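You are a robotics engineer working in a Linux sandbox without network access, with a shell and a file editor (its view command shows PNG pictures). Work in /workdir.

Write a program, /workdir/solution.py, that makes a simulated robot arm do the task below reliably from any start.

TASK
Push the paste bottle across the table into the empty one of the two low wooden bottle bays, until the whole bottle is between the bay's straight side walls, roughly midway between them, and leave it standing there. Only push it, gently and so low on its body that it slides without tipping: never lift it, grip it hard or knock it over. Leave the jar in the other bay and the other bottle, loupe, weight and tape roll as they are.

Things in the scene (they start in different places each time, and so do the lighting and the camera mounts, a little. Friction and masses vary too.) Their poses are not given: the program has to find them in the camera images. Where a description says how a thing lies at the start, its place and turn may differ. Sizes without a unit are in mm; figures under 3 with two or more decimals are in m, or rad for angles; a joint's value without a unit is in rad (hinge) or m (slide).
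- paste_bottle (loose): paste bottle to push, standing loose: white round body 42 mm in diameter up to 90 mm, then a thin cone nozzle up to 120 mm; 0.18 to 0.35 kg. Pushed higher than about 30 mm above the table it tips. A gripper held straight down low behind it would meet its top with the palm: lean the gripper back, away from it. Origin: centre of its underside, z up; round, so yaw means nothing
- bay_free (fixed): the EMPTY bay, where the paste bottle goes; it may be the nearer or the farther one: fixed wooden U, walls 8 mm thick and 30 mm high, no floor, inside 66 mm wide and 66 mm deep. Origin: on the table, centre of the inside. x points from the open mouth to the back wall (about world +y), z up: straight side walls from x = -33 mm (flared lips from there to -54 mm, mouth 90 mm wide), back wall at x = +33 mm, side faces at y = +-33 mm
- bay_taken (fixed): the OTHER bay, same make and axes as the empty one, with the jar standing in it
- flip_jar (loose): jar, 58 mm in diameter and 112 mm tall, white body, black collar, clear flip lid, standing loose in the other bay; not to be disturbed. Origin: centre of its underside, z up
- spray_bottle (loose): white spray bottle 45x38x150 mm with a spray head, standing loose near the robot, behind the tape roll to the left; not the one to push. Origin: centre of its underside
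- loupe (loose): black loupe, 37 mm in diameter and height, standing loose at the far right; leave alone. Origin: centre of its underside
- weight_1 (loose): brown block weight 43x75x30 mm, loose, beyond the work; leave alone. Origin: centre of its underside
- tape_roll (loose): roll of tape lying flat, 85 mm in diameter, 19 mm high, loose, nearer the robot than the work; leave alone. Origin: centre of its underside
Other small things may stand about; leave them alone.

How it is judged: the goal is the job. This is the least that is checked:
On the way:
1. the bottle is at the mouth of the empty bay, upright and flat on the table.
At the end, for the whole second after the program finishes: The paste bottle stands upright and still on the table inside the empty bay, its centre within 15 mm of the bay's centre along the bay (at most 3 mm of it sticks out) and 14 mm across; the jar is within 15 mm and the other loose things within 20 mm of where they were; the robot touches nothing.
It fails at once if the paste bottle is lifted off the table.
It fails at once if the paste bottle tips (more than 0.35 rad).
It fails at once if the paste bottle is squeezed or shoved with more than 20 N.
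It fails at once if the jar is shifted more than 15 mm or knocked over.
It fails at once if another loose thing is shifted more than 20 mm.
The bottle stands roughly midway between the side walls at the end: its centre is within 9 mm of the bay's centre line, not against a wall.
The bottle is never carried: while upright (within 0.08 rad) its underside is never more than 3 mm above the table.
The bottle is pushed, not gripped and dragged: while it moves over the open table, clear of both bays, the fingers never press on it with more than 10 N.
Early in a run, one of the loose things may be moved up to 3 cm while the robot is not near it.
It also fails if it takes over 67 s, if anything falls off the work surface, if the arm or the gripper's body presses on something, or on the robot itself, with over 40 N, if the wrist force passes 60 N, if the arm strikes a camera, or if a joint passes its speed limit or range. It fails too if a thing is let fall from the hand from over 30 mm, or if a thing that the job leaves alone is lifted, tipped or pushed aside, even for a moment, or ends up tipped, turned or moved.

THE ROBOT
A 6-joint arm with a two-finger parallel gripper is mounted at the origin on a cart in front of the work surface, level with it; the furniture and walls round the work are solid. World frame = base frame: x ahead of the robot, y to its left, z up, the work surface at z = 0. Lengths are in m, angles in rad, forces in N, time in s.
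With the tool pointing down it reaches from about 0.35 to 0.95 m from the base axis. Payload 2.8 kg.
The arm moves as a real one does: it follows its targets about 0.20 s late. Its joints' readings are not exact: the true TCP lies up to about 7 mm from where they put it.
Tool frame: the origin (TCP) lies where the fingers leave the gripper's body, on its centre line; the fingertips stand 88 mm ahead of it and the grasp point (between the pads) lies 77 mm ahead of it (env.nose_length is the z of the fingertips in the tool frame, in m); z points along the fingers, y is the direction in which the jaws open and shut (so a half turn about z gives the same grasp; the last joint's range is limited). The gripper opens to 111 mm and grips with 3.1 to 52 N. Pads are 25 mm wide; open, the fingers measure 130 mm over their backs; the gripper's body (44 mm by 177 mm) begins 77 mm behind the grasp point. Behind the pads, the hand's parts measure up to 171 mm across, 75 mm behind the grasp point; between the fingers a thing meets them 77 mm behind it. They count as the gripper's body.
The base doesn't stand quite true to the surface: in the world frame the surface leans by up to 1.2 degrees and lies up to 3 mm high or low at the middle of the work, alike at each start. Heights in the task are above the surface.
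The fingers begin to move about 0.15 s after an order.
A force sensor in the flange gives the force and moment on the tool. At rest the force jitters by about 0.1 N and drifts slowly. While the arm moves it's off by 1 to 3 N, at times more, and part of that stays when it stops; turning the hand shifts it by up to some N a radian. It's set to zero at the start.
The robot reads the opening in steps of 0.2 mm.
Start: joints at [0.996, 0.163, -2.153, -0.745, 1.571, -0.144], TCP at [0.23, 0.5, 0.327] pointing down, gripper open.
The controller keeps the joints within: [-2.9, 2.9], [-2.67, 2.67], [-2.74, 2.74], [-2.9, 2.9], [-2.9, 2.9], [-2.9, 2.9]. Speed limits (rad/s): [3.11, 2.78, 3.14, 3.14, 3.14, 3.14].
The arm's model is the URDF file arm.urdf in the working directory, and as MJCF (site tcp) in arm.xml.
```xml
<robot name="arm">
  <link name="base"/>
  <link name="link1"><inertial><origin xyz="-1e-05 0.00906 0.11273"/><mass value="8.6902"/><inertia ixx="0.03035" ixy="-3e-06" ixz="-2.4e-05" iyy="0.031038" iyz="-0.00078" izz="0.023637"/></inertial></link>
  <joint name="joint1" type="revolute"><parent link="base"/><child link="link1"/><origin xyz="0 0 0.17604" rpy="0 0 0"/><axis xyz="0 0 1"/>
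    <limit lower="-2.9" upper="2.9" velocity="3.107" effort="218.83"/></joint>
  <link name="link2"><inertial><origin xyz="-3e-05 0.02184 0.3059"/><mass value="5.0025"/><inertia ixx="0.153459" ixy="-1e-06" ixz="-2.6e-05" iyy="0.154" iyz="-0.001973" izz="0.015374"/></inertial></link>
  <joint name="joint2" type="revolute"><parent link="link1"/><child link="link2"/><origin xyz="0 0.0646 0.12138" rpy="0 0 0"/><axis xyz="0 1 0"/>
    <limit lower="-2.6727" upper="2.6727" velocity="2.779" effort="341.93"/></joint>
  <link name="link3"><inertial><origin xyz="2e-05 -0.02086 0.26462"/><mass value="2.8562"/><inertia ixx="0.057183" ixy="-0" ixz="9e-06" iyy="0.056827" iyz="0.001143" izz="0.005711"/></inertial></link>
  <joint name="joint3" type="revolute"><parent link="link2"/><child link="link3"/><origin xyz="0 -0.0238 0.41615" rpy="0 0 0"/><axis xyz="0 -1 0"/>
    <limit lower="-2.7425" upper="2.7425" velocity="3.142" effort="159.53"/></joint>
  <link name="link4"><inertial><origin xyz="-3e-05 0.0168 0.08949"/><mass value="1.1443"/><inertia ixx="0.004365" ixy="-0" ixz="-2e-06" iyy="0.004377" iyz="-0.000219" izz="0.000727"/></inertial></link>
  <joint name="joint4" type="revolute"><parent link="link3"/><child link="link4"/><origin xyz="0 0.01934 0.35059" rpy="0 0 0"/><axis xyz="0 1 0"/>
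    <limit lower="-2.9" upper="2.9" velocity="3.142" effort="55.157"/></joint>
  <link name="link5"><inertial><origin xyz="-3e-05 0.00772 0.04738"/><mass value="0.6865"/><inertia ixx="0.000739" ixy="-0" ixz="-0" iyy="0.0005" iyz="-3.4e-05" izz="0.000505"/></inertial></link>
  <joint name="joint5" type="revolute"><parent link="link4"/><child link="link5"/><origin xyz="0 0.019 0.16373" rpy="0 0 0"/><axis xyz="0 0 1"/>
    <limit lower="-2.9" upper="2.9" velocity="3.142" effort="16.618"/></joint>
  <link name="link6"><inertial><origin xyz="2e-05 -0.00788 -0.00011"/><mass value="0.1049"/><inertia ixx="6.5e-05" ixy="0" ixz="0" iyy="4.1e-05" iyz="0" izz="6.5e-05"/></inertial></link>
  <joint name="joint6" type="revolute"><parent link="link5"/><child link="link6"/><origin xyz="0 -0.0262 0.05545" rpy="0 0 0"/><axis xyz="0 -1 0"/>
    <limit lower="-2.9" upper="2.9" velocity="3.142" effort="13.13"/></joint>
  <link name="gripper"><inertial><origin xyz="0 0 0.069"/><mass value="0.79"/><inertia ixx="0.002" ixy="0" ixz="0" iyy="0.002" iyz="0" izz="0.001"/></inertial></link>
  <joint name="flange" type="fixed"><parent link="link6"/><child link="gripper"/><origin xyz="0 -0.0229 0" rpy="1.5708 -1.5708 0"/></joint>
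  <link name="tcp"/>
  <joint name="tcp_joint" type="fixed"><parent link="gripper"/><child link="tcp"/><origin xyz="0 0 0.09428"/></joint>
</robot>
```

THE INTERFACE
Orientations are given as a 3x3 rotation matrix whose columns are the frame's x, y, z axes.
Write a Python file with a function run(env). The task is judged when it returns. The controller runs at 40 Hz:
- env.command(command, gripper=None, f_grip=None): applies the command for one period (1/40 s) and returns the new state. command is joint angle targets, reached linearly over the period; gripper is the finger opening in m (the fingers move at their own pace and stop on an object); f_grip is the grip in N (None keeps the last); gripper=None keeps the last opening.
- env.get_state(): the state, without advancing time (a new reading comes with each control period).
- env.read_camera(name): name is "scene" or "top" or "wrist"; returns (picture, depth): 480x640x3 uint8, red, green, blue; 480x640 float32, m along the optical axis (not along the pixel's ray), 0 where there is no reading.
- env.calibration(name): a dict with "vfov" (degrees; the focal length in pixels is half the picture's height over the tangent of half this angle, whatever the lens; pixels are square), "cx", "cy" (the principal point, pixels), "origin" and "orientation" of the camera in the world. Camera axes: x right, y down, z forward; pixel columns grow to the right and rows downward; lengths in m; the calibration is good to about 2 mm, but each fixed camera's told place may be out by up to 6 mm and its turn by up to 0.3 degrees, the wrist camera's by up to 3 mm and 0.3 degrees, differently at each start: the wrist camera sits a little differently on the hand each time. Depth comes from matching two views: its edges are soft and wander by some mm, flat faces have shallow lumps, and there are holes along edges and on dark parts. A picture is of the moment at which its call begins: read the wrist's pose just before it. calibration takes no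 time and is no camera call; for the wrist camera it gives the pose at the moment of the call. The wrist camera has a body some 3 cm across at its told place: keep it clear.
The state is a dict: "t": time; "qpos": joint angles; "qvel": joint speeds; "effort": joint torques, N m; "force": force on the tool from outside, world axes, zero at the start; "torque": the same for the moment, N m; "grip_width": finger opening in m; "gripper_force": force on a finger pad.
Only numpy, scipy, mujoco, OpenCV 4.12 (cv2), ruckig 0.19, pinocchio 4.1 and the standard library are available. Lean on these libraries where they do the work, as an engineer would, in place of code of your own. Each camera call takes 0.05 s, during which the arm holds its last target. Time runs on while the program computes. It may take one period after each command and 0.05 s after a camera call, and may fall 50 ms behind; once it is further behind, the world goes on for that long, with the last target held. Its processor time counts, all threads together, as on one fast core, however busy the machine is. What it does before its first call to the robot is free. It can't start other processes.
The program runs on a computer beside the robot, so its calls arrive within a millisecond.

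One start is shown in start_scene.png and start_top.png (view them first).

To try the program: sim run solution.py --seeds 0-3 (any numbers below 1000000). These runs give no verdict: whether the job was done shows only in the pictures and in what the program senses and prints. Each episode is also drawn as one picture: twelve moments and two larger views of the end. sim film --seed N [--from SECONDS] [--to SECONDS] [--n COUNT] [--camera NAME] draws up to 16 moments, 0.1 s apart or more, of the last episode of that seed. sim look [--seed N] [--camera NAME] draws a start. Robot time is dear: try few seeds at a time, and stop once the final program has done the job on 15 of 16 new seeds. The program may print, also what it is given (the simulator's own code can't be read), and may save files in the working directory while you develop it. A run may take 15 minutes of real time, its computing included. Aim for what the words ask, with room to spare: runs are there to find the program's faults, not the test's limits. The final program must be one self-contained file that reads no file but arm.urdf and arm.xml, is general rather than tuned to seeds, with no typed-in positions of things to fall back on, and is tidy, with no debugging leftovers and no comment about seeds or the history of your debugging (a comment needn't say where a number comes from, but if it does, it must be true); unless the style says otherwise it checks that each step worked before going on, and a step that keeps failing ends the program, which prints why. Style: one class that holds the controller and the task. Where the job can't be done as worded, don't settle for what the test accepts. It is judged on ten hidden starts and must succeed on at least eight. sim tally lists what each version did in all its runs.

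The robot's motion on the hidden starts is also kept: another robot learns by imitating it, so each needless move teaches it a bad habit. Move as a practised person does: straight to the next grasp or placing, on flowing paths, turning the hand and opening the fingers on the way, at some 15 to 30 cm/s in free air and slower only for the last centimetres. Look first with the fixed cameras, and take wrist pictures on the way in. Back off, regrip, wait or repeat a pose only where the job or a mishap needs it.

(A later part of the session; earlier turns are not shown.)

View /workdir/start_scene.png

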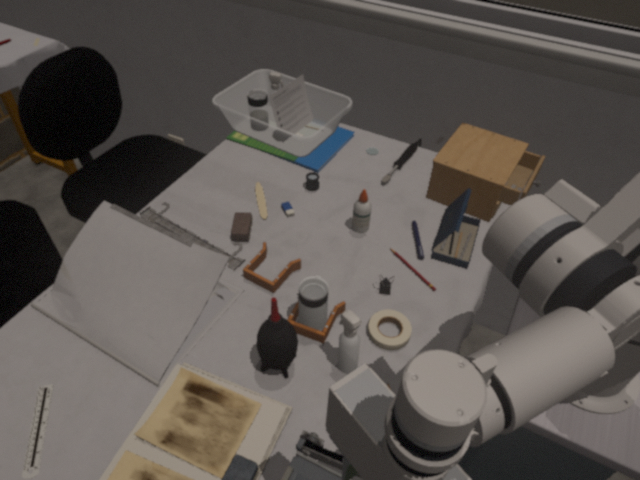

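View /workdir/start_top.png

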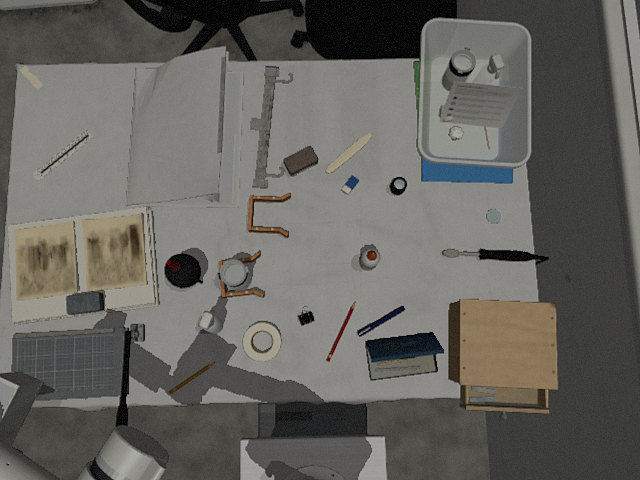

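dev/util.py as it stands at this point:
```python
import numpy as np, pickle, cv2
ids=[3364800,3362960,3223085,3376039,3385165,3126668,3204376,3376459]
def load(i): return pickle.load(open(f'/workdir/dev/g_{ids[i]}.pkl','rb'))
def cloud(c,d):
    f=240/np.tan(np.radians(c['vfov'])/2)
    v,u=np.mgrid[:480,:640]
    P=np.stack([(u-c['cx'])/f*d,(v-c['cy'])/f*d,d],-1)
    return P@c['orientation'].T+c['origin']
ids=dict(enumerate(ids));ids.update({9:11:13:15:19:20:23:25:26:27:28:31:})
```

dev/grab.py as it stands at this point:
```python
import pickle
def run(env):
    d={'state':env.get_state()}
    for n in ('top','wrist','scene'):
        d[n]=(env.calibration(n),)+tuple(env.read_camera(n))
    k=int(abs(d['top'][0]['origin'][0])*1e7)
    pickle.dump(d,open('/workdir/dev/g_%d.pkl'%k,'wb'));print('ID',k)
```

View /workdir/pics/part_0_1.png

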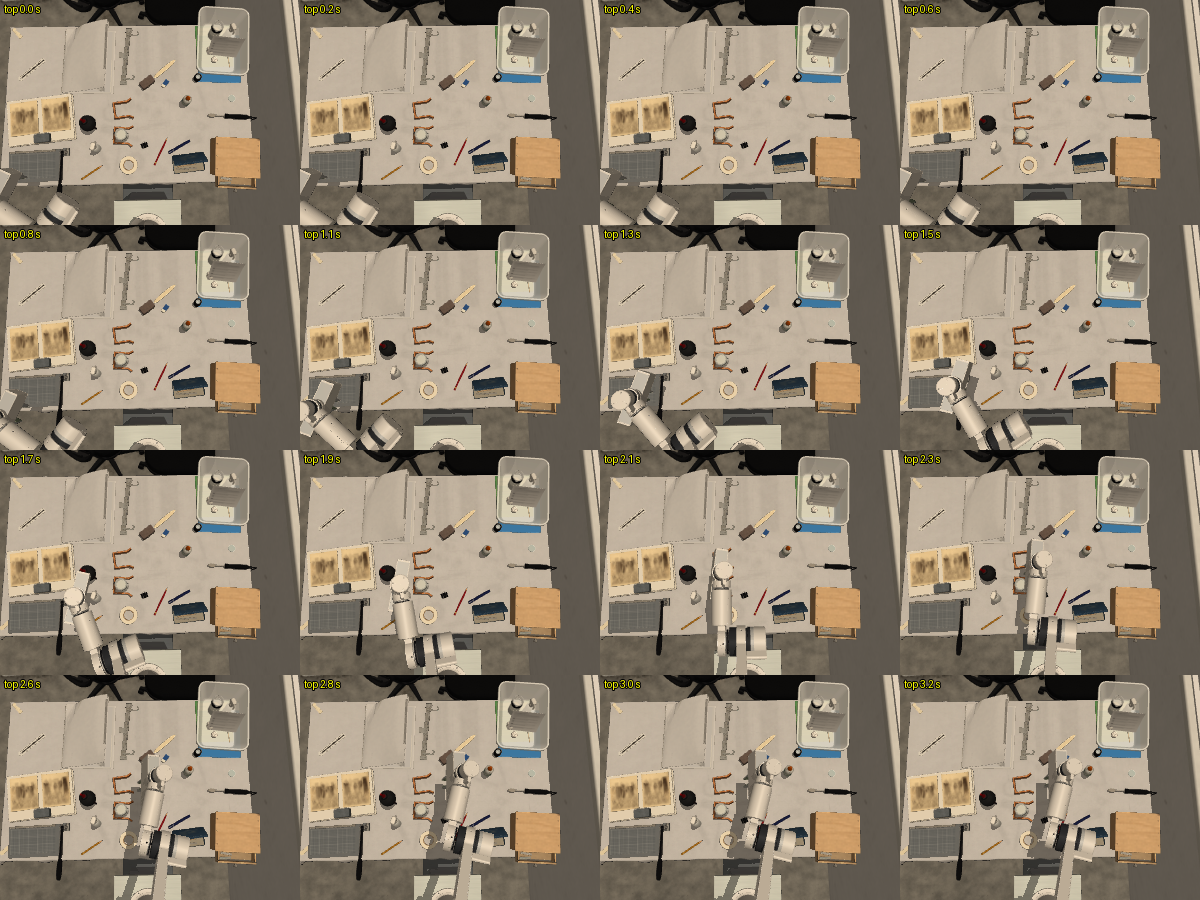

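```bash
cd /workdir; python -c "
import cv2,numpy as np
m=cv2.imread('pics/part_0_1.png').astype(int)
for k in range(16):
    c=m[k//4*225:,k%4*300:][88:110,178:198];s=c[...,2]-c[...,0];print(k,round(k*3.2/15,1),np.unravel_index(s.argmax(),s.shape),s.max())"
```

```text
0 0.0 (np.int64(8), np.int64(10)) 149
1 0.2 (np.int64(8), np.int64(10)) 149
2 0.4 (np.int64(8), np.int64(10)) 149
3 0.6 (np.int64(8), np.int64(10)) 149
4 0.9 (np.int64(8), np.int64(10)) 149
5 1.1 (np.int64(8), np.int64(10)) 149
6 1.3 (np.int64(8), np.int64(10)) 149
7 1.5 (np.int64(8), np.int64(10)) 149
8 1.7 (np.int64(8), np.int64(10)) 149
9 1.9 (np.int64(8), np.int64(10)) 149
10 2.1 (np.int64(8), np.int64(10)) 149
11 2.3 (np.int64(8), np.int64(10)) 149
12 2.6 (np.int64(4), np.int64(13)) 155
13 2.8 (np.int64(4), np.int64(13)) 155
14 3.0 (np.int64(4), np.int64(13)) 155
15 3.2 (np.int64(4), np.int64(13)) 155
```

```bash
cd /workdir; cat > solution.py <<'E'
"""Push the paste bottle into the empty bay.

The hand leans back with its fingers partly open, so that the two front corners of the fingertips
form a notch which keeps the round bottle centred while it slides.  The top camera finds the bottle,
the empty bay and the obstacles; wrist pictures taken on the move keep all three up to date.

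A hand pose is (x, y, z, heading, lean, roll), with x, y, z at the middle of the notch.
A bay pose is (x, y, yaw).  Units are m, rad, s and N.
"""
from types import SimpleNamespace

import cv2
import mujoco
import numpy as np
from scipy.interpolate import BSpline
from scipy.optimize import least_squares, minimize
from scipy.spatial.transform import Rotation

DT = 1 / 40
SERVO_LAG = 0.2
ATTEMPTS = 3

# The things: the bottle's radius over its height, and half the centre line of a bay's walls.
BOTTLE_RADIUS, BOTTLE_HEIGHT, NOZZLE_HEIGHT = 0.021, 0.120, 0.098
PROFILE_HEIGHT = [0.071, 0.078, 0.085, 0.095, 0.108, 0.120]
PROFILE_RADIUS = [0.0205, 0.0165, 0.0100, 0.0098, 0.0070, 0.0025]
WALL_LINE = np.array([[0.037, 0.0], [0.037, 0.037], [-0.032, 0.037], [-0.052, 0.0485]])
WALL_HEIGHT, WALL_HALF = 0.030, 0.004

# The hand, in the tool frame.
GAP, GRIP_FORCE = 0.024, 20.0
LEAN = 0.44
NOTCH = np.array([0.0115, 0.0, 0.088])
FINGER_POINTS = np.array([(x, y, z) for x in (-0.0125, 0.0125) for y in (-0.0215, 0.0215) for z in (0.088, 0.066)])
PALM_POINTS = np.array([(x, y, 0.0) for x in (-0.022, 0.022) for y in np.linspace(-0.089, 0.089, 7)]
                       + [(x, y, z) for x in (-0.022, 0.022) for y in (-0.089, 0.089) for z in (-0.025, -0.055)]
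                       + [(-0.022, y, -0.04) for y in (-0.045, 0.0, 0.045)])

# The wrist: from the TCP to the axis of joint 5, and spheres round the links that hang low behind it.
WRIST_LENGTH, WRIST_SIDE = 0.1434, 0.0791
WRIST_SPHERES = np.array([(0.11, 0.0, 0.035), (0.219, -0.01, 0.055), (0.219, -0.06, 0.055), (0.219, -0.11, 0.055)])
JOINT_LIMITS = np.array([2.9, 2.67, 2.74, 2.9, 2.9, 2.9]) - 0.03
JOINT_STEP = 2.4 * DT

# The obstacle map covers the part of the table over which the arm comes low.
MAP_ORIGIN, MAP_SHAPE, CELL = np.array([0.15, -0.52]), (180, 230), 0.004
LAYER, LAYERS = 0.01, 22

# The shape of a push: two free control points, the length of the run-in, and the hand's
# turn from the path and its roll at both ends.
SHAPE_LOW = np.array([-0.25, -0.6, -0.25, -0.6, 0.1, -0.3, -0.3, -0.4, -0.4])
SHAPE_HIGH = np.array([0.25, 0.6, 0.25, 0.6, 0.6, 0.3, 0.3, 0.4, 0.4])
SHAPE_PLAIN = np.array([0.0, 0.0, 0.0, 0.0, 0.3, 0.0, 0.0, 0.0, 0.0])
WANTED_ROOM, LEAST_ROOM = 0.025, 0.003

# Motion.  A route is REACH_POINTS poses up to the touch, then PUSH_POINTS poses of pushing.
REACH_POINTS, PUSH_POINTS = 160, 80
FREE_SPEED, PUSH_SPEED, SLOW_SPEED, TURN_SPEED = 0.28, 0.09, 0.035, 0.8
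ACCELERATION, BLEND_RATE = 0.45, 6.0
FORCE_LIMIT = 8.0
DONE_ALONG, DONE_ACROSS = 0.008, 0.006


def direction(angle):
    return np.stack([np.cos(angle), np.sin(angle)], -1)


def turned(xy, angle):
    cos, sin = np.cos(angle), np.sin(angle)
    return xy @ np.array([[cos, sin], [-sin, cos]])


def in_bay_frame(xy, bay):
    return turned(xy - bay[:2], -bay[2])


def segment_distance(points, start, end):
    x, y = points[..., 0] - start[..., 0], points[..., 1] - start[..., 1]
    dx, dy = end[..., 0] - start[..., 0], end[..., 1] - start[..., 1]
    share = np.clip((x * dx + y * dy) / (dx * dx + dy * dy + 1e-12), 0, 1)
    return np.sqrt((x - share * dx) ** 2 + (y - share * dy) ** 2)


def wall_distance(xy):
    """Distance from points in a bay's frame to the centre line of its walls."""
    folded = np.stack([xy[..., 0], np.abs(xy[..., 1])], -1)
    return np.min([segment_distance(folded, a, b) for a, b in zip(WALL_LINE, WALL_LINE[1:])], 0)


def spline_basis(controls, degree, samples):
    """Clamped B-spline that turns `controls` control points into `samples` points."""
    knots = np.r_[np.zeros(degree), np.linspace(0, 1, controls - degree + 1), np.ones(degree)]
    return BSpline(knots, np.eye(controls), degree)(np.linspace(0, 1, samples))


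def path_length(points):
    return np.r_[0, np.cumsum(np.linalg.norm(np.diff(points, axis=0), axis=1))]


def tool_frame(pose):
    """TCP position and orientation for hand poses."""
    heading, lean, roll = pose[..., 3], pose[..., 4, None], pose[..., 5, None]
    up = np.array([0.0, 0.0, 1.0])
    ahead = np.stack([np.cos(heading), np.sin(heading), 0 * heading], -1)
    right = np.stack([np.sin(heading), -np.cos(heading), 0 * heading], -1)
    mast = np.cos(roll) * up + np.sin(roll) * right
    axes = np.stack([np.cos(lean) * ahead + np.sin(lean) * mast,
                     np.cos(roll) * right - np.sin(roll) * up,
                     np.sin(lean) * ahead - np.cos(lean) * mast], -1)
    return pose[..., :3] - axes @ NOTCH, axes


def seat_distance(roll):
    """How far ahead of the notch the centre of a seated bottle lies."""
    return np.sqrt(BOTTLE_RADIUS ** 2 - (np.cos(roll) * GAP / 2) ** 2)


class BottlePusher:
    def __init__(self):
        self.model = mujoco.MjModel.from_xml_path("arm.xml")
        self.data = mujoco.MjData(self.model)
        self.cells = MAP_ORIGIN + CELL * np.moveaxis(np.indices(MAP_SHAPE), 0, -1)
        self.bases = {n: spline_basis(6, 5, n) for n in (20, PUSH_POINTS)}
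        self.env = self.state = self.joints = self.pose = None
        self.table = np.zeros(3)                  # z = table . (x, y, 1)
        self.heights = np.zeros(MAP_SHAPE, np.float32)
        self.field = None                         # distance to the obstacles, layer by layer
        self.bottle = self.bay = None
        self.registered = False                   # whether the wrist camera has seen the bay
        self.shape = SHAPE_PLAIN
        self.seat_error = np.zeros(2)             # the bottle as seen, from its seat: ahead, left
        self.route = None
        self.index = self.speed = 0.0
        self.offset, self.offset_rate = np.zeros(6), np.zeros(6)
        self.force_zero = np.zeros(3)

    # ---- the task ----

    def run(self, env):
        self.env, self.state = env, env.get_state()
        self.joints = np.array(self.state["qpos"])
        self.pose = self.measured_pose()
        try:
            self.survey()
            for _ in range(ATTEMPTS):
                trouble = self.reach() or self.push()
                self.withdraw()
                trouble = self.check_result(trouble)
                if not trouble:
                    return
                print("Attempt failed:", trouble)
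            print("Stopped: the push failed", ATTEMPTS, "times")
        except RuntimeError as error:
            print("Stopped:", error)

    def survey(self):
        """Find the table, the bottle, the empty bay and the obstacles with the top camera."""
        for _ in range(ATTEMPTS):
            view = self.look("top")
            self.bottle, self.bay = self.find_bottle(view), self.find_bay(view)
            if self.bottle is not None and self.bay is not None:
                self.map_obstacles(view, 0.010)
                return
        raise RuntimeError("the top camera shows no " + ("paste bottle" if self.bottle is None else "empty bay"))

    def reach(self):
        """Swing over the bottle and down behind it, looking on the way.  Returns what went wrong, if anything."""
        start = self.pose.copy()
        self.route, self.seat_error = None, np.zeros(2)
        if self.plan(afresh=True) < LEAST_ROOM:
            raise RuntimeError("there is no clear way to push the bottle into the bay")
        self.begin(self.push_route(start))

        # Pictures over the bays, over the open table, and then ever closer behind the bottle.
        seen = False
        for distance_left in (0.55, 0.38, 0.25, 0.165, 0.085):
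            mark = np.interp(self.route.length[REACH_POINTS] - distance_left, self.route.length,
                             np.arange(len(self.route.length)))
            if mark == 0:
                continue
            if not self.follow(mark):
                return "the hand met something on the way in"
            seen = self.refresh(self.look("wrist"))
            room = self.plan(afresh=False)
            self.steer(self.push_route(start))
        if not seen:
            return "the wrist camera does not show the bottle"
        if room < LEAST_ROOM:
            return "the way to the bay is blocked"
        self.start = start
        return None if self.follow(REACH_POINTS) else "the hand met something behind the bottle"

    def push(self):
        """Push along the route, checking the seat and aiming anew at the bay.  Returns what went wrong, if anything."""
        for distance_left in (0.22, 0.12, 0.06, 0.025):
            mark = np.interp(self.route.length[-1] - distance_left, self.route.length,
                             np.arange(len(self.route.length)))
            if self.route.length[-1] - distance_left < self.route.length[REACH_POINTS] + 0.04:
                continue
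            if not self.follow(mark):
                return "the bottle resists"
            view = self.look("wrist")
            seat = view.pose[:2] + seat_distance(view.pose[5]) * direction(view.pose[3])
            bottle = self.fit_bottle(view, seat)
            if bottle is None or np.linalg.norm(bottle - seat) > 0.010:
                return "the bottle has left the fingertips"
            self.seat_error = turned(bottle - seat, -view.pose[3])
            self.fit_bay(view)
            self.steer(self.push_route(self.start))
        return None if self.follow(len(self.route.poses) - 1) else "the bottle resists"

    def withdraw(self):
        """Draw the fingers back from the bottle and up along their own line."""
        self.brake()
        back = np.r_[-direction(self.pose[3]), 0, 0, 0, 0]
        out = np.r_[-tool_frame(self.pose)[1][:, 2], 0, 0, 0]
        controls = self.pose + np.array([0 * back, 0.02 * back, 0.02 * back + 0.08 * out])
        poses = spline_basis(3, 2, 40) @ controls
        self.begin(self.timed(poses, np.full(len(poses), 0.15)))
        self.follow(len(poses) - 1, guarded=False)
        self.brake()

    def check_result(self, trouble):
        """Look where the bottle stands.  Returns None if the job is done, else the reason to try again."""
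        view = self.look("wrist")
        self.bottle = self.fit_bottle(view, self.nozzle_near(view, view.pose[:2], 0.2))
        if self.bottle is None:
            raise RuntimeError(f"{trouble or 'the push ended'}, and no upright bottle is in sight")
        self.refresh(view)
        along, across = in_bay_frame(self.bottle, self.bay)
        place = f"the bottle stands {1000 * along:+.1f} mm along and {1000 * across:+.1f} mm across the bay"
        if abs(along) < DONE_ALONG and abs(across) < DONE_ACROSS:
            print("Done:", place)
            return None
        if along > -DONE_ALONG:
            raise RuntimeError(place + ", where no push can mend it")
        return trouble or place

    # ---- seeing ----

    def look(self, camera):
        """Take a picture, turn it into points above the table and update the table's plane from it."""
        stride = 2 if camera == "wrist" else 1
        if self.speed > 0:
            self.tick(periods=2)                  # the target is held during the picture: lead it a little
        pose, lens = self.measured_pose(), self.env.calibration(camera)
        picture, depth = self.env.read_camera(camera)
        focal = depth.shape[0] / 2 / np.tan(np.radians(lens["vfov"]) / 2)
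        rows, columns = np.indices(depth.shape, np.float32)[:, ::stride, ::stride]
        picture, depth = picture[::stride, ::stride], np.ascontiguousarray(depth[::stride, ::stride])
        rays = np.dstack([(columns - lens["cx"]) / focal, (rows - lens["cy"]) / focal, np.ones_like(rows)])
        rays = cv2.transform(rays.astype(np.float32), lens["orientation"])
        points = rays * depth[..., None] + lens["origin"].astype(np.float32)

        # Soft depth edges trail points through the air; the hand's own fingers are no part of the scene.
        step = cv2.dilate(depth, None) - cv2.erode(np.where(depth > 0, depth, np.float32(9)), None)
        valid = (depth > 0) & (step < 0.001 + 8 * stride * depth / focal)
        if camera == "wrist":
            tcp, axes = tool_frame(pose)
            local = np.abs(cv2.transform(points, np.c_[axes.T, -axes.T @ tcp]))
            hand = (depth > 0) & (local[..., 0] < 0.018) & (local[..., 1] < 0.05) & (local[..., 2] < 0.08)
            valid &= cv2.dilate(hand.astype(np.uint8), np.ones((13, 13))) == 0

        self.fit_table(points[::4, ::4][valid[::4, ::4]])
        height = cv2.transform(points, np.array([[-self.table[0], -self.table[1], 1, -self.table[2]]]))
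        bare = valid[::4, ::4] & (np.abs(height[::4, ::4]) < 0.003)
        white = np.median(picture[::4, ::4][bare], 0) if bare.any() else np.full(3, 128.0)
        red, green, blue = cv2.split(cv2.GaussianBlur(picture, (3, 3), 0.6) / white.astype(np.float32))
        bright = (red + green + blue) / 3 + 0.02
        orange = (red - blue > 0.4 * bright) & (red > 1.15 * green)
        marked = (np.abs(red - blue) > 0.3 * bright) | (bright < 0.3)
        if self.speed > 0:
            self.tick(periods=2)
        return SimpleNamespace(camera=camera, origin=lens["origin"], rays=rays, xy=points[..., :2], height=height,
                               valid=valid, orange=orange, marked=marked, pose=pose)

    def table_z(self, xy):
        return xy @ self.table[:2] + self.table[2]

    def fit_table(self, points):
        points = points[np.all((points[:, :2] > self.cells[0, 0]) & (points[:, :2] < self.cells[-1, -1]), 1)]
        terms, plane = np.c_[points[:, :2], np.ones(len(points))], self.table
        for band in (0.02, 0.008, 0.004, 0.003):
            near = np.abs(terms @ plane - points[:, 2]) < band
            if near.sum() < 500:
                return
            plane = np.linalg.lstsq(terms[near], points[near, 2], rcond=None)[0]
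        if np.hypot(*plane[:2]) < 0.04:
            self.table = plane

    def at_height(self, view, pixels, height):
        """Where the rays of some pixels cross a level above the table."""
        rays = view.rays[pixels]
        reach = (height - view.origin[2] + self.table_z(view.origin[:2])) / (rays[:, 2] - rays[:, :2] @ self.table[:2])
        return view.origin[:2] + reach[:, None] * rays[:, :2]

    def rasterise(self, xy, values):
        """The largest value in each map cell, or -1 where no point falls."""
        cell = np.rint((xy - MAP_ORIGIN) / CELL).astype(int)
        inside = np.all((cell >= 0) & (cell < MAP_SHAPE), 1)
        grid = np.full(np.prod(MAP_SHAPE), -1, np.float32)
        np.maximum.at(grid, cell[inside] @ [MAP_SHAPE[1], 1], np.float32(values)[inside])
        return grid.reshape(MAP_SHAPE)

    def find_bottle(self, view):
        """The orange nozzle: a small patch at the right height on a slim, free-standing thing."""
        count, labels, stats, _ = cv2.connectedComponentsWithStats(view.orange.astype(np.uint8))
        tall = view.xy[view.valid & (view.height > 0.05)]
        best, most = None, 0
        for label in range(1, count):
            area = stats[label, cv2.CC_STAT_AREA]
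            if not max(15, most) < area < 200:
                continue
            left, top, width, rows = stats[label, :4]
            box = np.s_[top:top + rows, left:left + width]
            patch = labels[box] == label
            heights = view.height[box][patch]
            heights = heights[heights < 0.3]
            if len(heights) < 5 or not 0.075 < np.percentile(heights, 75) < 0.125:
                continue
            xy = self.at_height(view, labels == label, NOZZLE_HEIGHT).mean(0)
            around = np.linalg.norm(tall - xy, axis=1)
            if np.all((xy > self.cells[0, 0]) & (xy < self.cells[-1, -1])) and np.sum((around > 0.035) & (around < 0.05)) < 15:
                best, most = xy, area
        return best

    def find_bay(self, view):
        """The best match of a U of orange walls, open towards -y, with nothing tall inside."""
        walls = self.at_height(view, view.orange & ~(view.valid & (view.height > 0.05)), WALL_HEIGHT - 0.003)
        image = np.maximum(self.rasterise(walls, np.ones(len(walls))), 0)
        tall = view.valid & (view.height > 0.06)
        taken = cv2.dilate(self.rasterise(view.xy[tall], view.height[tall]), np.ones((11, 11))) > 0
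        patch = CELL * (np.moveaxis(np.indices((37, 37)), 0, -1) - 18)
        best, bay = 0.55, None
        for yaw in np.pi / 2 + np.linspace(-0.5, 0.5, 11):
            distance = wall_distance(turned(patch, -yaw))
            on, beside = distance < WALL_HALF, (distance > 0.010) & (distance < 0.018)
            score = cv2.filter2D(image, -1, np.float32(on / on.sum() - beside / beside.sum()))
            score[taken] = 0
            if score.max() > best:
                best, bay = score.max(), np.r_[self.cells.reshape(-1, 2)[score.argmax()], yaw]
        return None if bay is None else self.match_walls(walls, bay)

    @staticmethod
    def match_walls(points, guess):
        """Fit a bay's pose to points on top of its walls; None if too little of it shows."""
        points = points[wall_distance(in_bay_frame(points, guess)) < 0.016]
        if len(points) < 150:
            return None
        points = points[::1 + len(points) // 600]
        scale = np.array([1, 1, 0.04])

        def misfit(bay):
            return np.r_[wall_distance(in_bay_frame(points, bay)), (bay - guess) * scale]

        bay = least_squares(misfit, guess, loss="cauchy", f_scale=0.005, x_scale=0.003 / scale, max_nfev=15).x
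        local = in_bay_frame(points, bay)
        local = local[wall_distance(local) < 0.006]
        sides = min(np.mean(local[:, 1] > 0.03), np.mean(local[:, 1] < -0.03)) if len(local) else 0
        return bay if sides > 0.12 and len(local) > 0.6 * len(points) and np.ptp(local[:, 0]) > 0.04 else None

    def fit_bay(self, view):
        tops = view.valid & view.orange & (np.abs(view.height - WALL_HEIGHT) < 0.006)
        bay = self.match_walls(view.xy[tops], self.bay)
        if bay is None:
            return
        if not self.registered:
            # The top camera's findings move to where the hand's own camera puts them.
            shift = bay[:2] - self.bay[:2]
            self.heights = cv2.warpAffine(self.heights, np.c_[np.eye(2), shift[::-1] / CELL], MAP_SHAPE[::-1],
                                          flags=cv2.INTER_NEAREST)
            self.bottle, self.registered = self.bottle + shift, True
        self.bay = bay

    @staticmethod
    def nozzle_near(view, guess, radius):
        """Rough place of the nozzle in a wrist picture, or the guess if it does not show."""
        nozzle = view.xy[view.valid & view.orange & (view.height > 0.085) & (view.height < 0.125)]
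        nozzle = nozzle[np.linalg.norm(nozzle - guess, axis=1) < radius]
        return np.median(nozzle, 0).astype(float) if len(nozzle) > 20 else guess

    @staticmethod
    def fit_bottle(view, guess):
        """Fit the upright bottle's outline to the points round a guess; None if they do not agree with it."""
        upper = view.valid & (view.height > 0.045) & (view.height < 0.112)
        xy, height = view.xy[upper], view.height[upper]
        near = np.flatnonzero(np.linalg.norm(xy - guess, axis=1) < 0.032)
        if len(near) < 150:
            return None
        near = near[::1 + len(near) // 600]
        xy, radius = xy[near], np.interp(height[near], PROFILE_HEIGHT, PROFILE_RADIUS)
        fit = least_squares(lambda centre: np.linalg.norm(xy - centre, axis=1) - radius, guess,
                            loss="cauchy", f_scale=0.002, x_scale=0.003, max_nfev=20)
        agree = np.abs(fit.fun) < 0.003
        if agree.mean() < 0.65:
            return None
        normals = (xy - fit.x)[agree]
        normals /= np.linalg.norm(normals, axis=1, keepdims=True)
        return fit.x if np.linalg.eigvalsh(normals.T @ normals / len(normals))[0] > 0.12 else None

    def refresh(self, view):
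        """Update the bay, the bottle and the map from a wrist picture.  Returns whether the bottle was seen."""
        self.fit_bay(view)
        bottle = self.fit_bottle(view, self.nozzle_near(view, self.bottle, 0.06))
        if bottle is not None:
            self.bottle = bottle
        self.tick()
        self.map_obstacles(view, 0.040 if bottle is None else 0.006)
        return bottle is not None

    def map_obstacles(self, view, bottle_doubt):
        """Enter a picture in the height map, leaving out the bottle and the empty bay."""
        if view.camera == "top":
            # From afar, depth flattens low things and misses thin ones, which show by their colour.
            smooth = cv2.medianBlur(np.where(view.valid, view.height, np.float32(0)), 5)
            height = np.where(smooth > 0.0065, np.maximum(view.height, np.minimum(2 * smooth, WALL_HEIGHT)), 0)
            height = np.maximum(height, np.where(view.orange, WALL_HEIGHT, 0.015 * view.marked))
        else:
            height = np.where(view.height > 0.005, view.height, 0)
        use = view.valid & (view.height > -0.02) & (view.height < LAYER * LAYERS)
        xy, height = view.xy[use], height[use]
        sight = xy + (view.origin[:2] - xy) * ((BOTTLE_HEIGHT - height).clip(0) / (view.origin[2] - height))[:, None]
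        keep = segment_distance(self.bottle, xy, sight) > BOTTLE_RADIUS + bottle_doubt
        seen = self.rasterise(xy[keep], height[keep])
        # Low things are cleared where they have gone; tall ones may be only partly in view, and stay.
        self.heights = np.where((seen >= 0) & (self.heights < 0.05), seen, np.maximum(seen, self.heights))
        own = wall_distance(in_bay_frame(self.cells, self.bay)) < 0.016
        self.heights[own & (self.heights < 0.05)] = 0
        self.field = None

    # ---- planning ----

    def build_field(self):
        """Signed distance to the nearest obstacle, at heights LAYER apart."""
        heights = self.heights.copy()
        count, labels, stats, _ = cv2.connectedComponentsWithStats(np.uint8(heights > 0))
        heights[stats[labels, cv2.CC_STAT_AREA] < 4] = 0
        heights[np.linalg.norm(self.cells - self.bottle, axis=-1) < BOTTLE_RADIUS + 0.006] = 0
        self.tick()
        levels = LAYER * np.arange(LAYERS, dtype=np.float32)
        field = np.full((LAYERS,) + MAP_SHAPE, 0.1, np.float32)
        for level in levels:
            solid = np.uint8(heights > level)
            if not solid.any():
                break
            flat = CELL * (cv2.distanceTransform(1 - solid, cv2.DIST_L2, 5) - cv2.distanceTransform(solid, cv2.DIST_L2, 3))
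            above = levels - level - LAYER
            for layer in np.flatnonzero(above < 0.06):
                np.minimum(field[layer], np.maximum(flat - CELL / 2, above[layer]), out=field[layer])
        self.field = field.reshape(-1, MAP_SHAPE[1])
        self.tick()

    def distance(self, points):
        """Distance from points (..., n, 3) to the nearest obstacle."""
        flat = points.reshape(-1, points.shape[-2], 3).astype(np.float32)
        row = ((flat[..., 0] - MAP_ORIGIN[0]) / CELL).clip(0, MAP_SHAPE[0] - 1)
        column = ((flat[..., 1] - MAP_ORIGIN[1]) / CELL).clip(0, MAP_SHAPE[1] - 1).astype(np.float32)
        level = ((flat[..., 2] - self.table_z(flat[..., :2])) / LAYER).clip(0, LAYERS - 1.001)
        layer = np.floor(level)
        below, above = (cv2.remap(self.field, column, np.float32(row + k * MAP_SHAPE[0]), cv2.INTER_LINEAR)
                        for k in (layer, layer + 1))
        return (below + (above - below) * (level - layer)).reshape(points.shape[:-1])

    def push_poses(self, shapes, count):
        """The bottle's path in the bay's frame and the hand poses behind it, for each shape."""
        start = in_bay_frame(self.bottle, self.bay)
        span = np.linalg.norm(start)
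        controls = np.zeros((len(shapes), 6, 2))
        controls[:, 0] = start
        controls[:, 4, 0] = -0.15 * span
        controls[:, 3, 0] = -(0.15 + shapes[:, 4]) * span
        controls[:, 1] = (2 * start + controls[:, 3]) / 3 + span * shapes[:, 0:2]
        controls[:, 2] = (start + 2 * controls[:, 3]) / 3 + span * shapes[:, 2:4]
        path = self.bases[count] @ controls
        tangent = np.gradient(path, axis=1, edge_order=2)
        share = np.linspace(0, 1, count)
        heading = (self.bay[2] + np.arctan2(tangent[..., 1], tangent[..., 0])
                   + np.outer(shapes[:, 5], 1 - share) + np.outer(shapes[:, 6], share))
        roll = np.outer(shapes[:, 7], 1 - share) + np.outer(shapes[:, 8], share)
        xy = self.bay[:2] + turned(path, self.bay[2]) - seat_distance(roll)[..., None] * direction(heading)
        z = self.table_z(xy) + 0.018 + 0.028 * roll ** 2          # a rolled hand dips one fingertip
        return path, np.dstack([xy, z, heading, np.full_like(z, LEAN), roll])

    @staticmethod
    def wrist_geometry(tcp, axes):
        """Centres of the wrist's spheres and the turn of the last joint, for tool frames."""
        wrist = tcp - WRIST_LENGTH * axes[..., 2]
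        base = np.arctan2(wrist[..., 1], wrist[..., 0]) - np.arcsin(WRIST_SIDE / np.hypot(wrist[..., 0], wrist[..., 1]))
        side = np.stack([-np.sin(base), np.cos(base), 0 * base], -1)
        link = np.cross(axes[..., 2], side)
        link /= np.linalg.norm(link, axis=-1, keepdims=True)
        centres = wrist[..., None, :] - WRIST_SPHERES[:, :1] * link[..., None, :] + WRIST_SPHERES[:, 1:2] * side[..., None, :]
        turn = np.pi / 2 + np.arctan2(-np.sum(link * axes[..., 0], -1), -np.sum(link * axes[..., 1], -1) * -1)
        return centres, turn

    def judge(self, shapes):
        """Cost of each shape, and the least room that it leaves round the bottle, the hand and the wrist."""
        path, poses = self.push_poses(shapes, 20)
        steps = np.linalg.norm(np.diff(path, axis=1), axis=-1) + 1e-5
        bending = np.sum(np.diff(poses[..., 3]) ** 2 / steps, 1)
        off_axis = np.mean(path[..., 1] ** 2 * np.clip((path[..., 0] + 0.08) / 0.04, 0, 1), 1)
        cost = (steps.sum(1) + 0.005 * bending + 300 * off_axis
                + 0.08 * np.sum(shapes[:, 5:7] ** 2, 1) + 0.15 * np.sum(shapes[:, 7:9] ** 2, 1)
                + 0.02 * np.sum((shapes - SHAPE_PLAIN)[:, :5] ** 2, 1))

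        landing = np.stack([self.behind(poses[:, 0], *spot) for spot in ((0.062, 0.035), (0.045, 0.008), (0.022, 0.0))], 1)
        tcp, axes = tool_frame(np.concatenate([landing, poses], 1))
        hand = tcp[..., None, :] + np.vstack([FINGER_POINTS, PALM_POINTS]) @ axes.swapaxes(-1, -2)
        fingers = hand[..., :len(FINGER_POINTS), :]
        wrist, turn = self.wrist_geometry(tcp, axes)
        path = np.concatenate([path[:, [0] * 3], path], 1)
        bottle = np.dstack([self.bay[:2] + turned(path, self.bay[2]), np.full(turn.shape, -0.02)])
        away = self.distance(np.concatenate([bottle[..., None, :], wrist, hand], -2))
        wrist_away = np.minimum(away[..., 1:1 + len(WRIST_SPHERES)], wrist[..., 2]) - WRIST_SPHERES[:, 2]
        room = np.stack([away[..., 0] - BOTTLE_RADIUS, wrist_away.min(-1) - 0.01, away[..., 1 + len(WRIST_SPHERES):].min(-1)])
        walls = np.stack([wall_distance(path) - BOTTLE_RADIUS,
                          wall_distance(in_bay_frame(fingers[..., :2], self.bay)).min(-1)]) - WALL_HALF
        every = np.concatenate([room, walls, [0.1 * (JOINT_LIMITS[5] - 0.03 - turn)]])
        cost += 400 * np.sum(np.maximum(WANTED_ROOM - room, 0) ** 2, 0).mean(1)
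        cost += 6000 * np.sum(np.maximum(0.009 - every, 0) ** 2, 0).mean(1)
        return cost, every.min((0, 2))

    def polish(self, shape):
        nudges = 0.01 * np.vstack([np.zeros(9), np.eye(9), -np.eye(9)])
        calls = []

        def cost_and_slope(x):
            calls.append(x)
            if len(calls) % 6 == 0:
                self.tick()
            cost = self.judge(x + nudges)[0]
            return cost[0], (cost[1:10] - cost[10:]) / 0.02

        return minimize(cost_and_slope, shape, jac=True, method="SLSQP", bounds=list(zip(SHAPE_LOW, SHAPE_HIGH)),
                        options={"maxiter": 12, "ftol": 2e-5})

    def plan(self, afresh):
        """Choose the shape of the push.  Returns the least room that it leaves."""
        if self.field is None:
            self.build_field()
        best = self.polish(self.shape)
        room = self.judge(best.x[None])[1][0]
        if room < (0.008 if afresh else LEAST_ROOM):
            trials = np.random.default_rng(0).uniform(SHAPE_LOW, SHAPE_HIGH, (6, 100, 9))
            for batch in (trials + SHAPE_PLAIN) / 2 * 1.4 - 0.4 * SHAPE_PLAIN:
                self.tick()
                best = min(best, self.polish(batch[self.judge(batch)[0].argmin()]), key=lambda result: result.fun)
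            room = self.judge(best.x[None])[1][0]
        self.shape = best.x
        return room

    @staticmethod
    def behind(pose, back, up):
        pose = pose.copy()
        pose[..., :2] -= back * direction(pose[..., 3])
        pose[..., 2] += up
        return pose

    def push_route(self, start):
        """One flowing route: over the bottle, down behind it, and on into the bay."""
        push = self.push_poses(self.shape[None], PUSH_POINTS)[1][0]
        ahead = direction(push[:, 3])
        push[:, :2] -= self.seat_error[0] * ahead + self.seat_error[1] * turned(ahead, np.pi / 2)
        touch = push[0]
        hook = [self.behind(touch, *spot)[:3] for spot in ((0.050, 0.15), (0.068, 0.04), (0.045, 0), (0.015, 0), (0, 0))]
        travel = start[:2] - self.bottle
        if np.linalg.norm(travel) > 0.2:
            cruise = max(start[2], self.heights.max() + 0.05)
            controls = [start[:3], np.r_[self.bottle + 0.5 * travel, cruise],
                        np.r_[self.bottle + 0.06 * travel / np.linalg.norm(travel), BOTTLE_HEIGHT + 0.07]] + hook
        else:
            controls = [start[:3]] + hook[1:]
        places = spline_basis(len(controls), 3, REACH_POINTS + 1) @ controls
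        length = path_length(places)
        share = np.clip(length / max(length[-1] - 0.1, length[-1] / 2), 0, 1)[:, None]
        angles = start[3:] + (touch[3:] - start[3:]) * share ** 2 * (3 - 2 * share)
        poses = np.vstack([np.c_[places, angles][:-1], push])
        length = path_length(poses[:, :3])
        past_touch = length - length[REACH_POINTS]
        speed = np.interp(past_touch, [-0.2, -0.05, -0.008, 0.008, 0.04], [FREE_SPEED, 0.12, SLOW_SPEED, SLOW_SPEED, PUSH_SPEED])
        speed = np.minimum(speed, np.interp(length[-1] - length, [0.02, 0.08, 0.2], [SLOW_SPEED, PUSH_SPEED, 1.0]))
        return self.timed(poses, speed)

    @staticmethod
    def timed(poses, speed):
        """A route whose speeds allow for its bends, the turning of the hand and the stop at its end."""
        length = path_length(poses[:, :3])
        slope = np.gradient(poses, length, axis=0)
        bend = np.linalg.norm(np.gradient(slope[:, :3], length, axis=0), axis=1)
        speed = np.min([speed, np.sqrt(2 * ACCELERATION / (bend + 1e-6)),
                        TURN_SPEED / (np.linalg.norm(slope[:, 3:], axis=1) + 1e-6)], 0)
        speed[-1] = 0.005
        energy = np.minimum.accumulate((speed ** 2 + ACCELERATION * length)[::-1])[::-1] - ACCELERATION * length
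        return SimpleNamespace(poses=poses, length=length, speed=np.sqrt(energy))

    # ---- moving ----

    def forward(self, joints):
        self.data.qpos[:] = joints
        mujoco.mj_kinematics(self.model, self.data)
        return self.data.site_xpos[0].copy(), self.data.site_xmat[0].reshape(3, 3).copy()

    def measured_pose(self):
        tcp, axes = self.forward(self.env.get_state()["qpos"])
        ahead = np.cross([0, 0, 1], axes[:, 1])
        ahead /= np.linalg.norm(ahead)
        heading = np.arctan2(ahead[1], ahead[0])
        return np.r_[tcp + axes @ NOTCH, heading, np.arcsin(ahead @ axes[:, 2]), -np.arcsin(axes[2, 1])]

    def inverse(self, pose):
        goal, goal_axes = tool_frame(pose)
        joints, jacobian = self.joints.copy(), np.zeros((6, 6))
        for _ in range(10):
            tcp, axes = self.forward(joints)
            error = np.r_[goal - tcp, Rotation.from_matrix(goal_axes @ axes.T).as_rotvec()]
            if np.abs(error).max() < 1e-5 and np.all(np.abs(joints) < JOINT_LIMITS):
                return joints
            mujoco.mj_comPos(self.model, self.data)
            mujoco.mj_jacSite(self.model, self.data, jacobian[:3], jacobian[3:], 0)
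            joints += np.linalg.solve(jacobian, error)
        raise RuntimeError("the route leaves the arm's range")

    def on_route(self, values):
        low = min(int(self.index), len(values) - 2)
        return values[low] + (self.index - low) * (values[low + 1] - values[low])

    def begin(self, route):
        self.route, self.index, self.speed = route, 0.0, 0.0
        self.offset, self.offset_rate = self.pose - route.poses[0], np.zeros(6)
        self.force_zero = np.array(self.state["force"])

    def steer(self, route):
        """Change to a corrected route; the difference fades out on the way."""
        self.offset += self.on_route(self.route.poses) - self.on_route(route.poses)
        self.route = route

    def tick(self, periods=1, braking=False):
        """Advance along the route and send one command."""
        if self.route is None:
            return
        for _ in range(periods):
            wanted = 0.0 if braking else self.on_route(self.route.speed)
            self.speed += np.clip(wanted - self.speed, -3 * ACCELERATION * DT, ACCELERATION * DT)
            self.index = np.interp(self.on_route(self.route.length) + self.speed * DT, self.route.length,
                                   np.arange(len(self.route.length)))
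            self.offset_rate -= (BLEND_RATE ** 2 * self.offset + 2 * BLEND_RATE * self.offset_rate) * DT
            self.offset += self.offset_rate * DT
        self.pose = self.on_route(self.route.poses) + self.offset
        step = self.inverse(self.pose) - self.joints
        self.joints = self.joints + step / max(1.0, np.abs(step).max() / JOINT_STEP)
        self.state = self.env.command(self.joints, gripper=GAP, f_grip=GRIP_FORCE)

    def follow(self, mark, guarded=True):
        """Move up to a place on the route.  Returns False if the hand meets too much force first."""
        while self.index < mark:
            self.tick()
            load = self.state["force"] - self.force_zero
            if self.index < REACH_POINTS and self.pose[2] > 0.06:
                self.force_zero += 0.1 * load     # in free air the reading is the sensor's own error
            if guarded and np.linalg.norm(load) > FORCE_LIMIT:
                return False
        return True

    def brake(self):
        """Stop, and let the arm catch up with its target."""
        while self.speed > 0:
            self.tick(braking=True)
        for _ in range(round(SERVO_LAG / DT)):
            self.tick(braking=True)
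        self.route = None


def run(env):
    BottlePusher().run(env)
E
cat > dev/off.py <<'E'
import sys,os,time
sys.path[:0]=['/workdir','/workdir/dev'];os.chdir('/workdir')
from util import *
import solution as S
cv2.setNumThreads(1)
class Env:
    def __init__(s,D):s.D=D
    def get_state(s):return s.D['state']
    def calibration(s,n):return s.D[n][0]
    def read_camera(s,n):return s.D[n][1:]
def draw(b,start):
    im=cv2.applyColorMap(np.uint8(np.clip(np.sqrt(b.heights/.16),0,1)*255),cv2.COLORMAP_TURBO);im=cv2.resize(im,None,fx=3,fy=3,interpolation=0)
    px=lambda p:np.int32(((p[...,:2]-S.MAP_ORIGIN)/S.CELL*3+1)[...,::-1])
    w=np.vstack([S.WALL_LINE[::-1]*[1,-1],S.WALL_LINE]);cv2.polylines(im,[px(b.bay[:2]+S.turned(w,b.bay[2]))],False,(255,255,255),4)
    path,poses=b.push_poses(b.shape[None],20);cv2.polylines(im,[px(b.bay[:2]+S.turned(path[0],b.bay[2]))],False,(255,255,255))
    cv2.circle(im,tuple(px(b.bottle)),16,(255,255,255))
    for p in poses[0][[0,10,19]]:
        t,R=S.tool_frame(p)
        cv2.polylines(im,[px(t+np.array([[.022,.089,0],[.022,-.089,0],[-.022,-.089,0],[-.022,.089,0]])@R.T)],True,(255,0,255))
        for c in b.wrist_geometry(t,R)[0]:cv2.circle(im,tuple(px(c)),3,(255,0,255))
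    return im[::-1,::-1][30:,:600].copy()
if __name__=='__main__':
  ims=[]
  for i in ids:
    b=S.BottlePusher();b.env=Env(load(i));b.state=b.env.get_state();b.joints=b.state['qpos'].copy();b.pose=b.measured_pose()
    t0=time.process_time();b.survey();t1=time.process_time();room=b.plan(True);t2=time.process_time()
    r=b.push_route(b.pose);qs=[]
    for p in r.poses:b.joints=b.inverse(p);qs.append(b.joints)
    turn=b.wrist_geometry(*S.tool_frame(r.poses))[1]
    print(i,b.bottle.round(3),b.bay.round(3),'room %.1f'%(room*1e3),b.shape.round(2),'t %.2f %.2f'%(t1-t0,t2-t1),'q6 %.2f %.2f'%(np.min(qs,0)[5],turn.max()),'T %.1f'%np.sum(np.diff(r.length)/r.speed[:-1]))
    im=draw(b,b.pose);cv2.putText(im,str(i),(5,25),0,.9,(255,255,255),2);ims.append(cv2.resize(im,None,fx=.66,fy=.66,interpolation=cv2.INTER_AREA))
  cv2.imwrite('dev/a.png',np.vstack([np.hstack(ims[k:k+5]) for k in range(0,20,5)]))
E
OMP_NUM_THREADS=1 python dev/off.py
```

View /workdir/dev/a.png

```text
0 [ 0.62  -0.163] [0.485 0.146 1.619] room 10.8 [ 0.04  0.03  0.01 -0.04  0.27 -0.08  0.03 -0.06 -0.06] t 0.50 0.18 q6 -2.73 2.73 T 9.4
1 [ 0.617 -0.192] [0.581 0.125 1.71 ] room 11.3 [ 0.01 -0.01  0.   -0.    0.3  -0.   -0.01  0.02 -0.  ] t 0.53 0.11 q6 -2.31 2.31 T 9.2
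2 [ 0.576 -0.096] [0.501 0.165 1.449] room -2.1 [ 0.12  0.07 -0.15 -0.35  0.57 -0.14 -0.02  0.01  0.27] t 0.40 1.05 q6 -2.65 2.65 T 8.4
3 [ 0.586 -0.168] [0.61  0.139 1.6  ] room -2.4 [ 0.06 -0.   -0.05  0.06  0.6   0.03 -0.05 -0.    0.22] t 0.51 1.15 q6 -2.11 2.11 T 8.9
4 [ 0.629 -0.042] [0.494 0.171 1.439] room -4.2 [ 0.1   0.3   0.16 -0.36  0.6  -0.22 -0.05  0.18  0.14] t 0.38 0.95 q6 -2.77 2.77 T 8.4
5 [ 0.659 -0.162] [0.634 0.112 1.503] room 4.7 [ 0.22 -0.02  0.08  0.02  0.11 -0.14  0.06 -0.09 -0.  ] t 0.38 0.94 q6 -2.11 2.11 T 8.7
6 [ 0.615 -0.12 ] [0.512 0.113 1.533] room 9.6 [-0.    0.02 -0.03 -0.03  0.18 -0.12  0.07 -0.01 -0.04] t 0.47 0.17 q6 -2.65 2.65 T 8.4
7 [ 0.592 -0.136] [0.606 0.127 1.493] room 9.0 [-0.1  -0.04  0.13 -0.27  0.22  0.11  0.06 -0.01  0.  ] t 0.48 0.15 q6 -2.18 2.18 T 8.4
9 [ 0.615 -0.081] [0.625 0.132 1.658] room -3.2 [ 0.1  -0.02 -0.05  0.08  0.57  0.06 -0.04 -0.   -0.01] t 0.51 1.00 q6 -1.99 1.99 T 7.7
11 [ 0.561 -0.194] [0.442 0.158 1.43 ] room 9.0 [-0.    0.01 -0.06 -0.07  0.1  -0.08  0.11 -0.    0.  ] t 0.60 0.14 q6 -2.66 2.66 T 9.8
13 [ 0.595 -0.08 ] [0.625 0.201 1.496] room -7.3 [ 0.   -0.01  0.25 -0.09  0.6   0.14  0.03  0.01  0.4 ] t 0.55 1.22 q6 -2.00 2.00 T 8.4
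15 [ 0.603 -0.153] [0.49  0.124 1.437] room 6.6 [-0.02  0.11  0.04  0.31  0.1  -0.18 -0.11  0.05  0.01] t 0.48 1.30 q6 -2.74 2.74 T 9.2
19 [ 0.56 -0.15] [0.645 0.091 1.44 ] room 1.0 [ 0.1   0.37  0.06  0.03  0.1  -0.26 -0.04  0.01 -0.  ] t 0.45 1.35 q6 -2.54 2.54 T 8.8
20 [ 0.549 -0.18 ] [0.604 0.057 1.575] room 9.8 [ 0.05 -0.03 -0.    0.03  0.26  0.04 -0.07  0.    0.  ] t 0.39 0.15 q6 -2.01 2.01 T 8.2
23 [ 0.631 -0.104] [0.476 0.119 1.449] room 8.6 [ 0.13  0.23 -0.05 -0.01  0.11 -0.27  0.11  0.04  0.  ] t 0.85 0.14 q6 -2.64 2.64 T 8.7
25 [ 0.643 -0.147] [0.453 0.141 1.53 ] room 7.0 [ 0.21 -0.06 -0.02  0.11  0.24 -0.24 -0.1   0.05 -0.1 ] t 0.44 1.27 q6 -2.77 2.77 T 9.7
26 [ 0.602 -0.153] [0.562 0.055 1.634] room 10.7 [ 0.07  0.02  0.    0.03  0.25 -0.24 -0.02  0.01 -0.  ] t 0.43 0.18 q6 -2.30 2.30 T 7.9
27 [ 0.615 -0.106] [0.654 0.111 1.527] room 1.5 [ 0.11  0.32  0.03  0.03  0.1  -0.21 -0.02 -0.   -0.  ] t 0.64 1.24 q6 -2.51 2.51 T 8.2
28 [ 0.601 -0.034] [0.504 0.107 1.435] room 7.3 [ 0.01  0.01  0.01 -0.09  0.34 -0.21  0.13  0.03 -0.03] t 0.45 1.19 q6 -2.76 2.76 T 7.3
31 [ 0.524 -0.16 ] [0.652 0.044 1.566] room -5.4 [ 0.06 -0.01  0.1   0.2   0.6   0.19 -0.09 -0.02  0.28] t 0.36 1.11 q6 -1.72 1.72 T 8.2
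```

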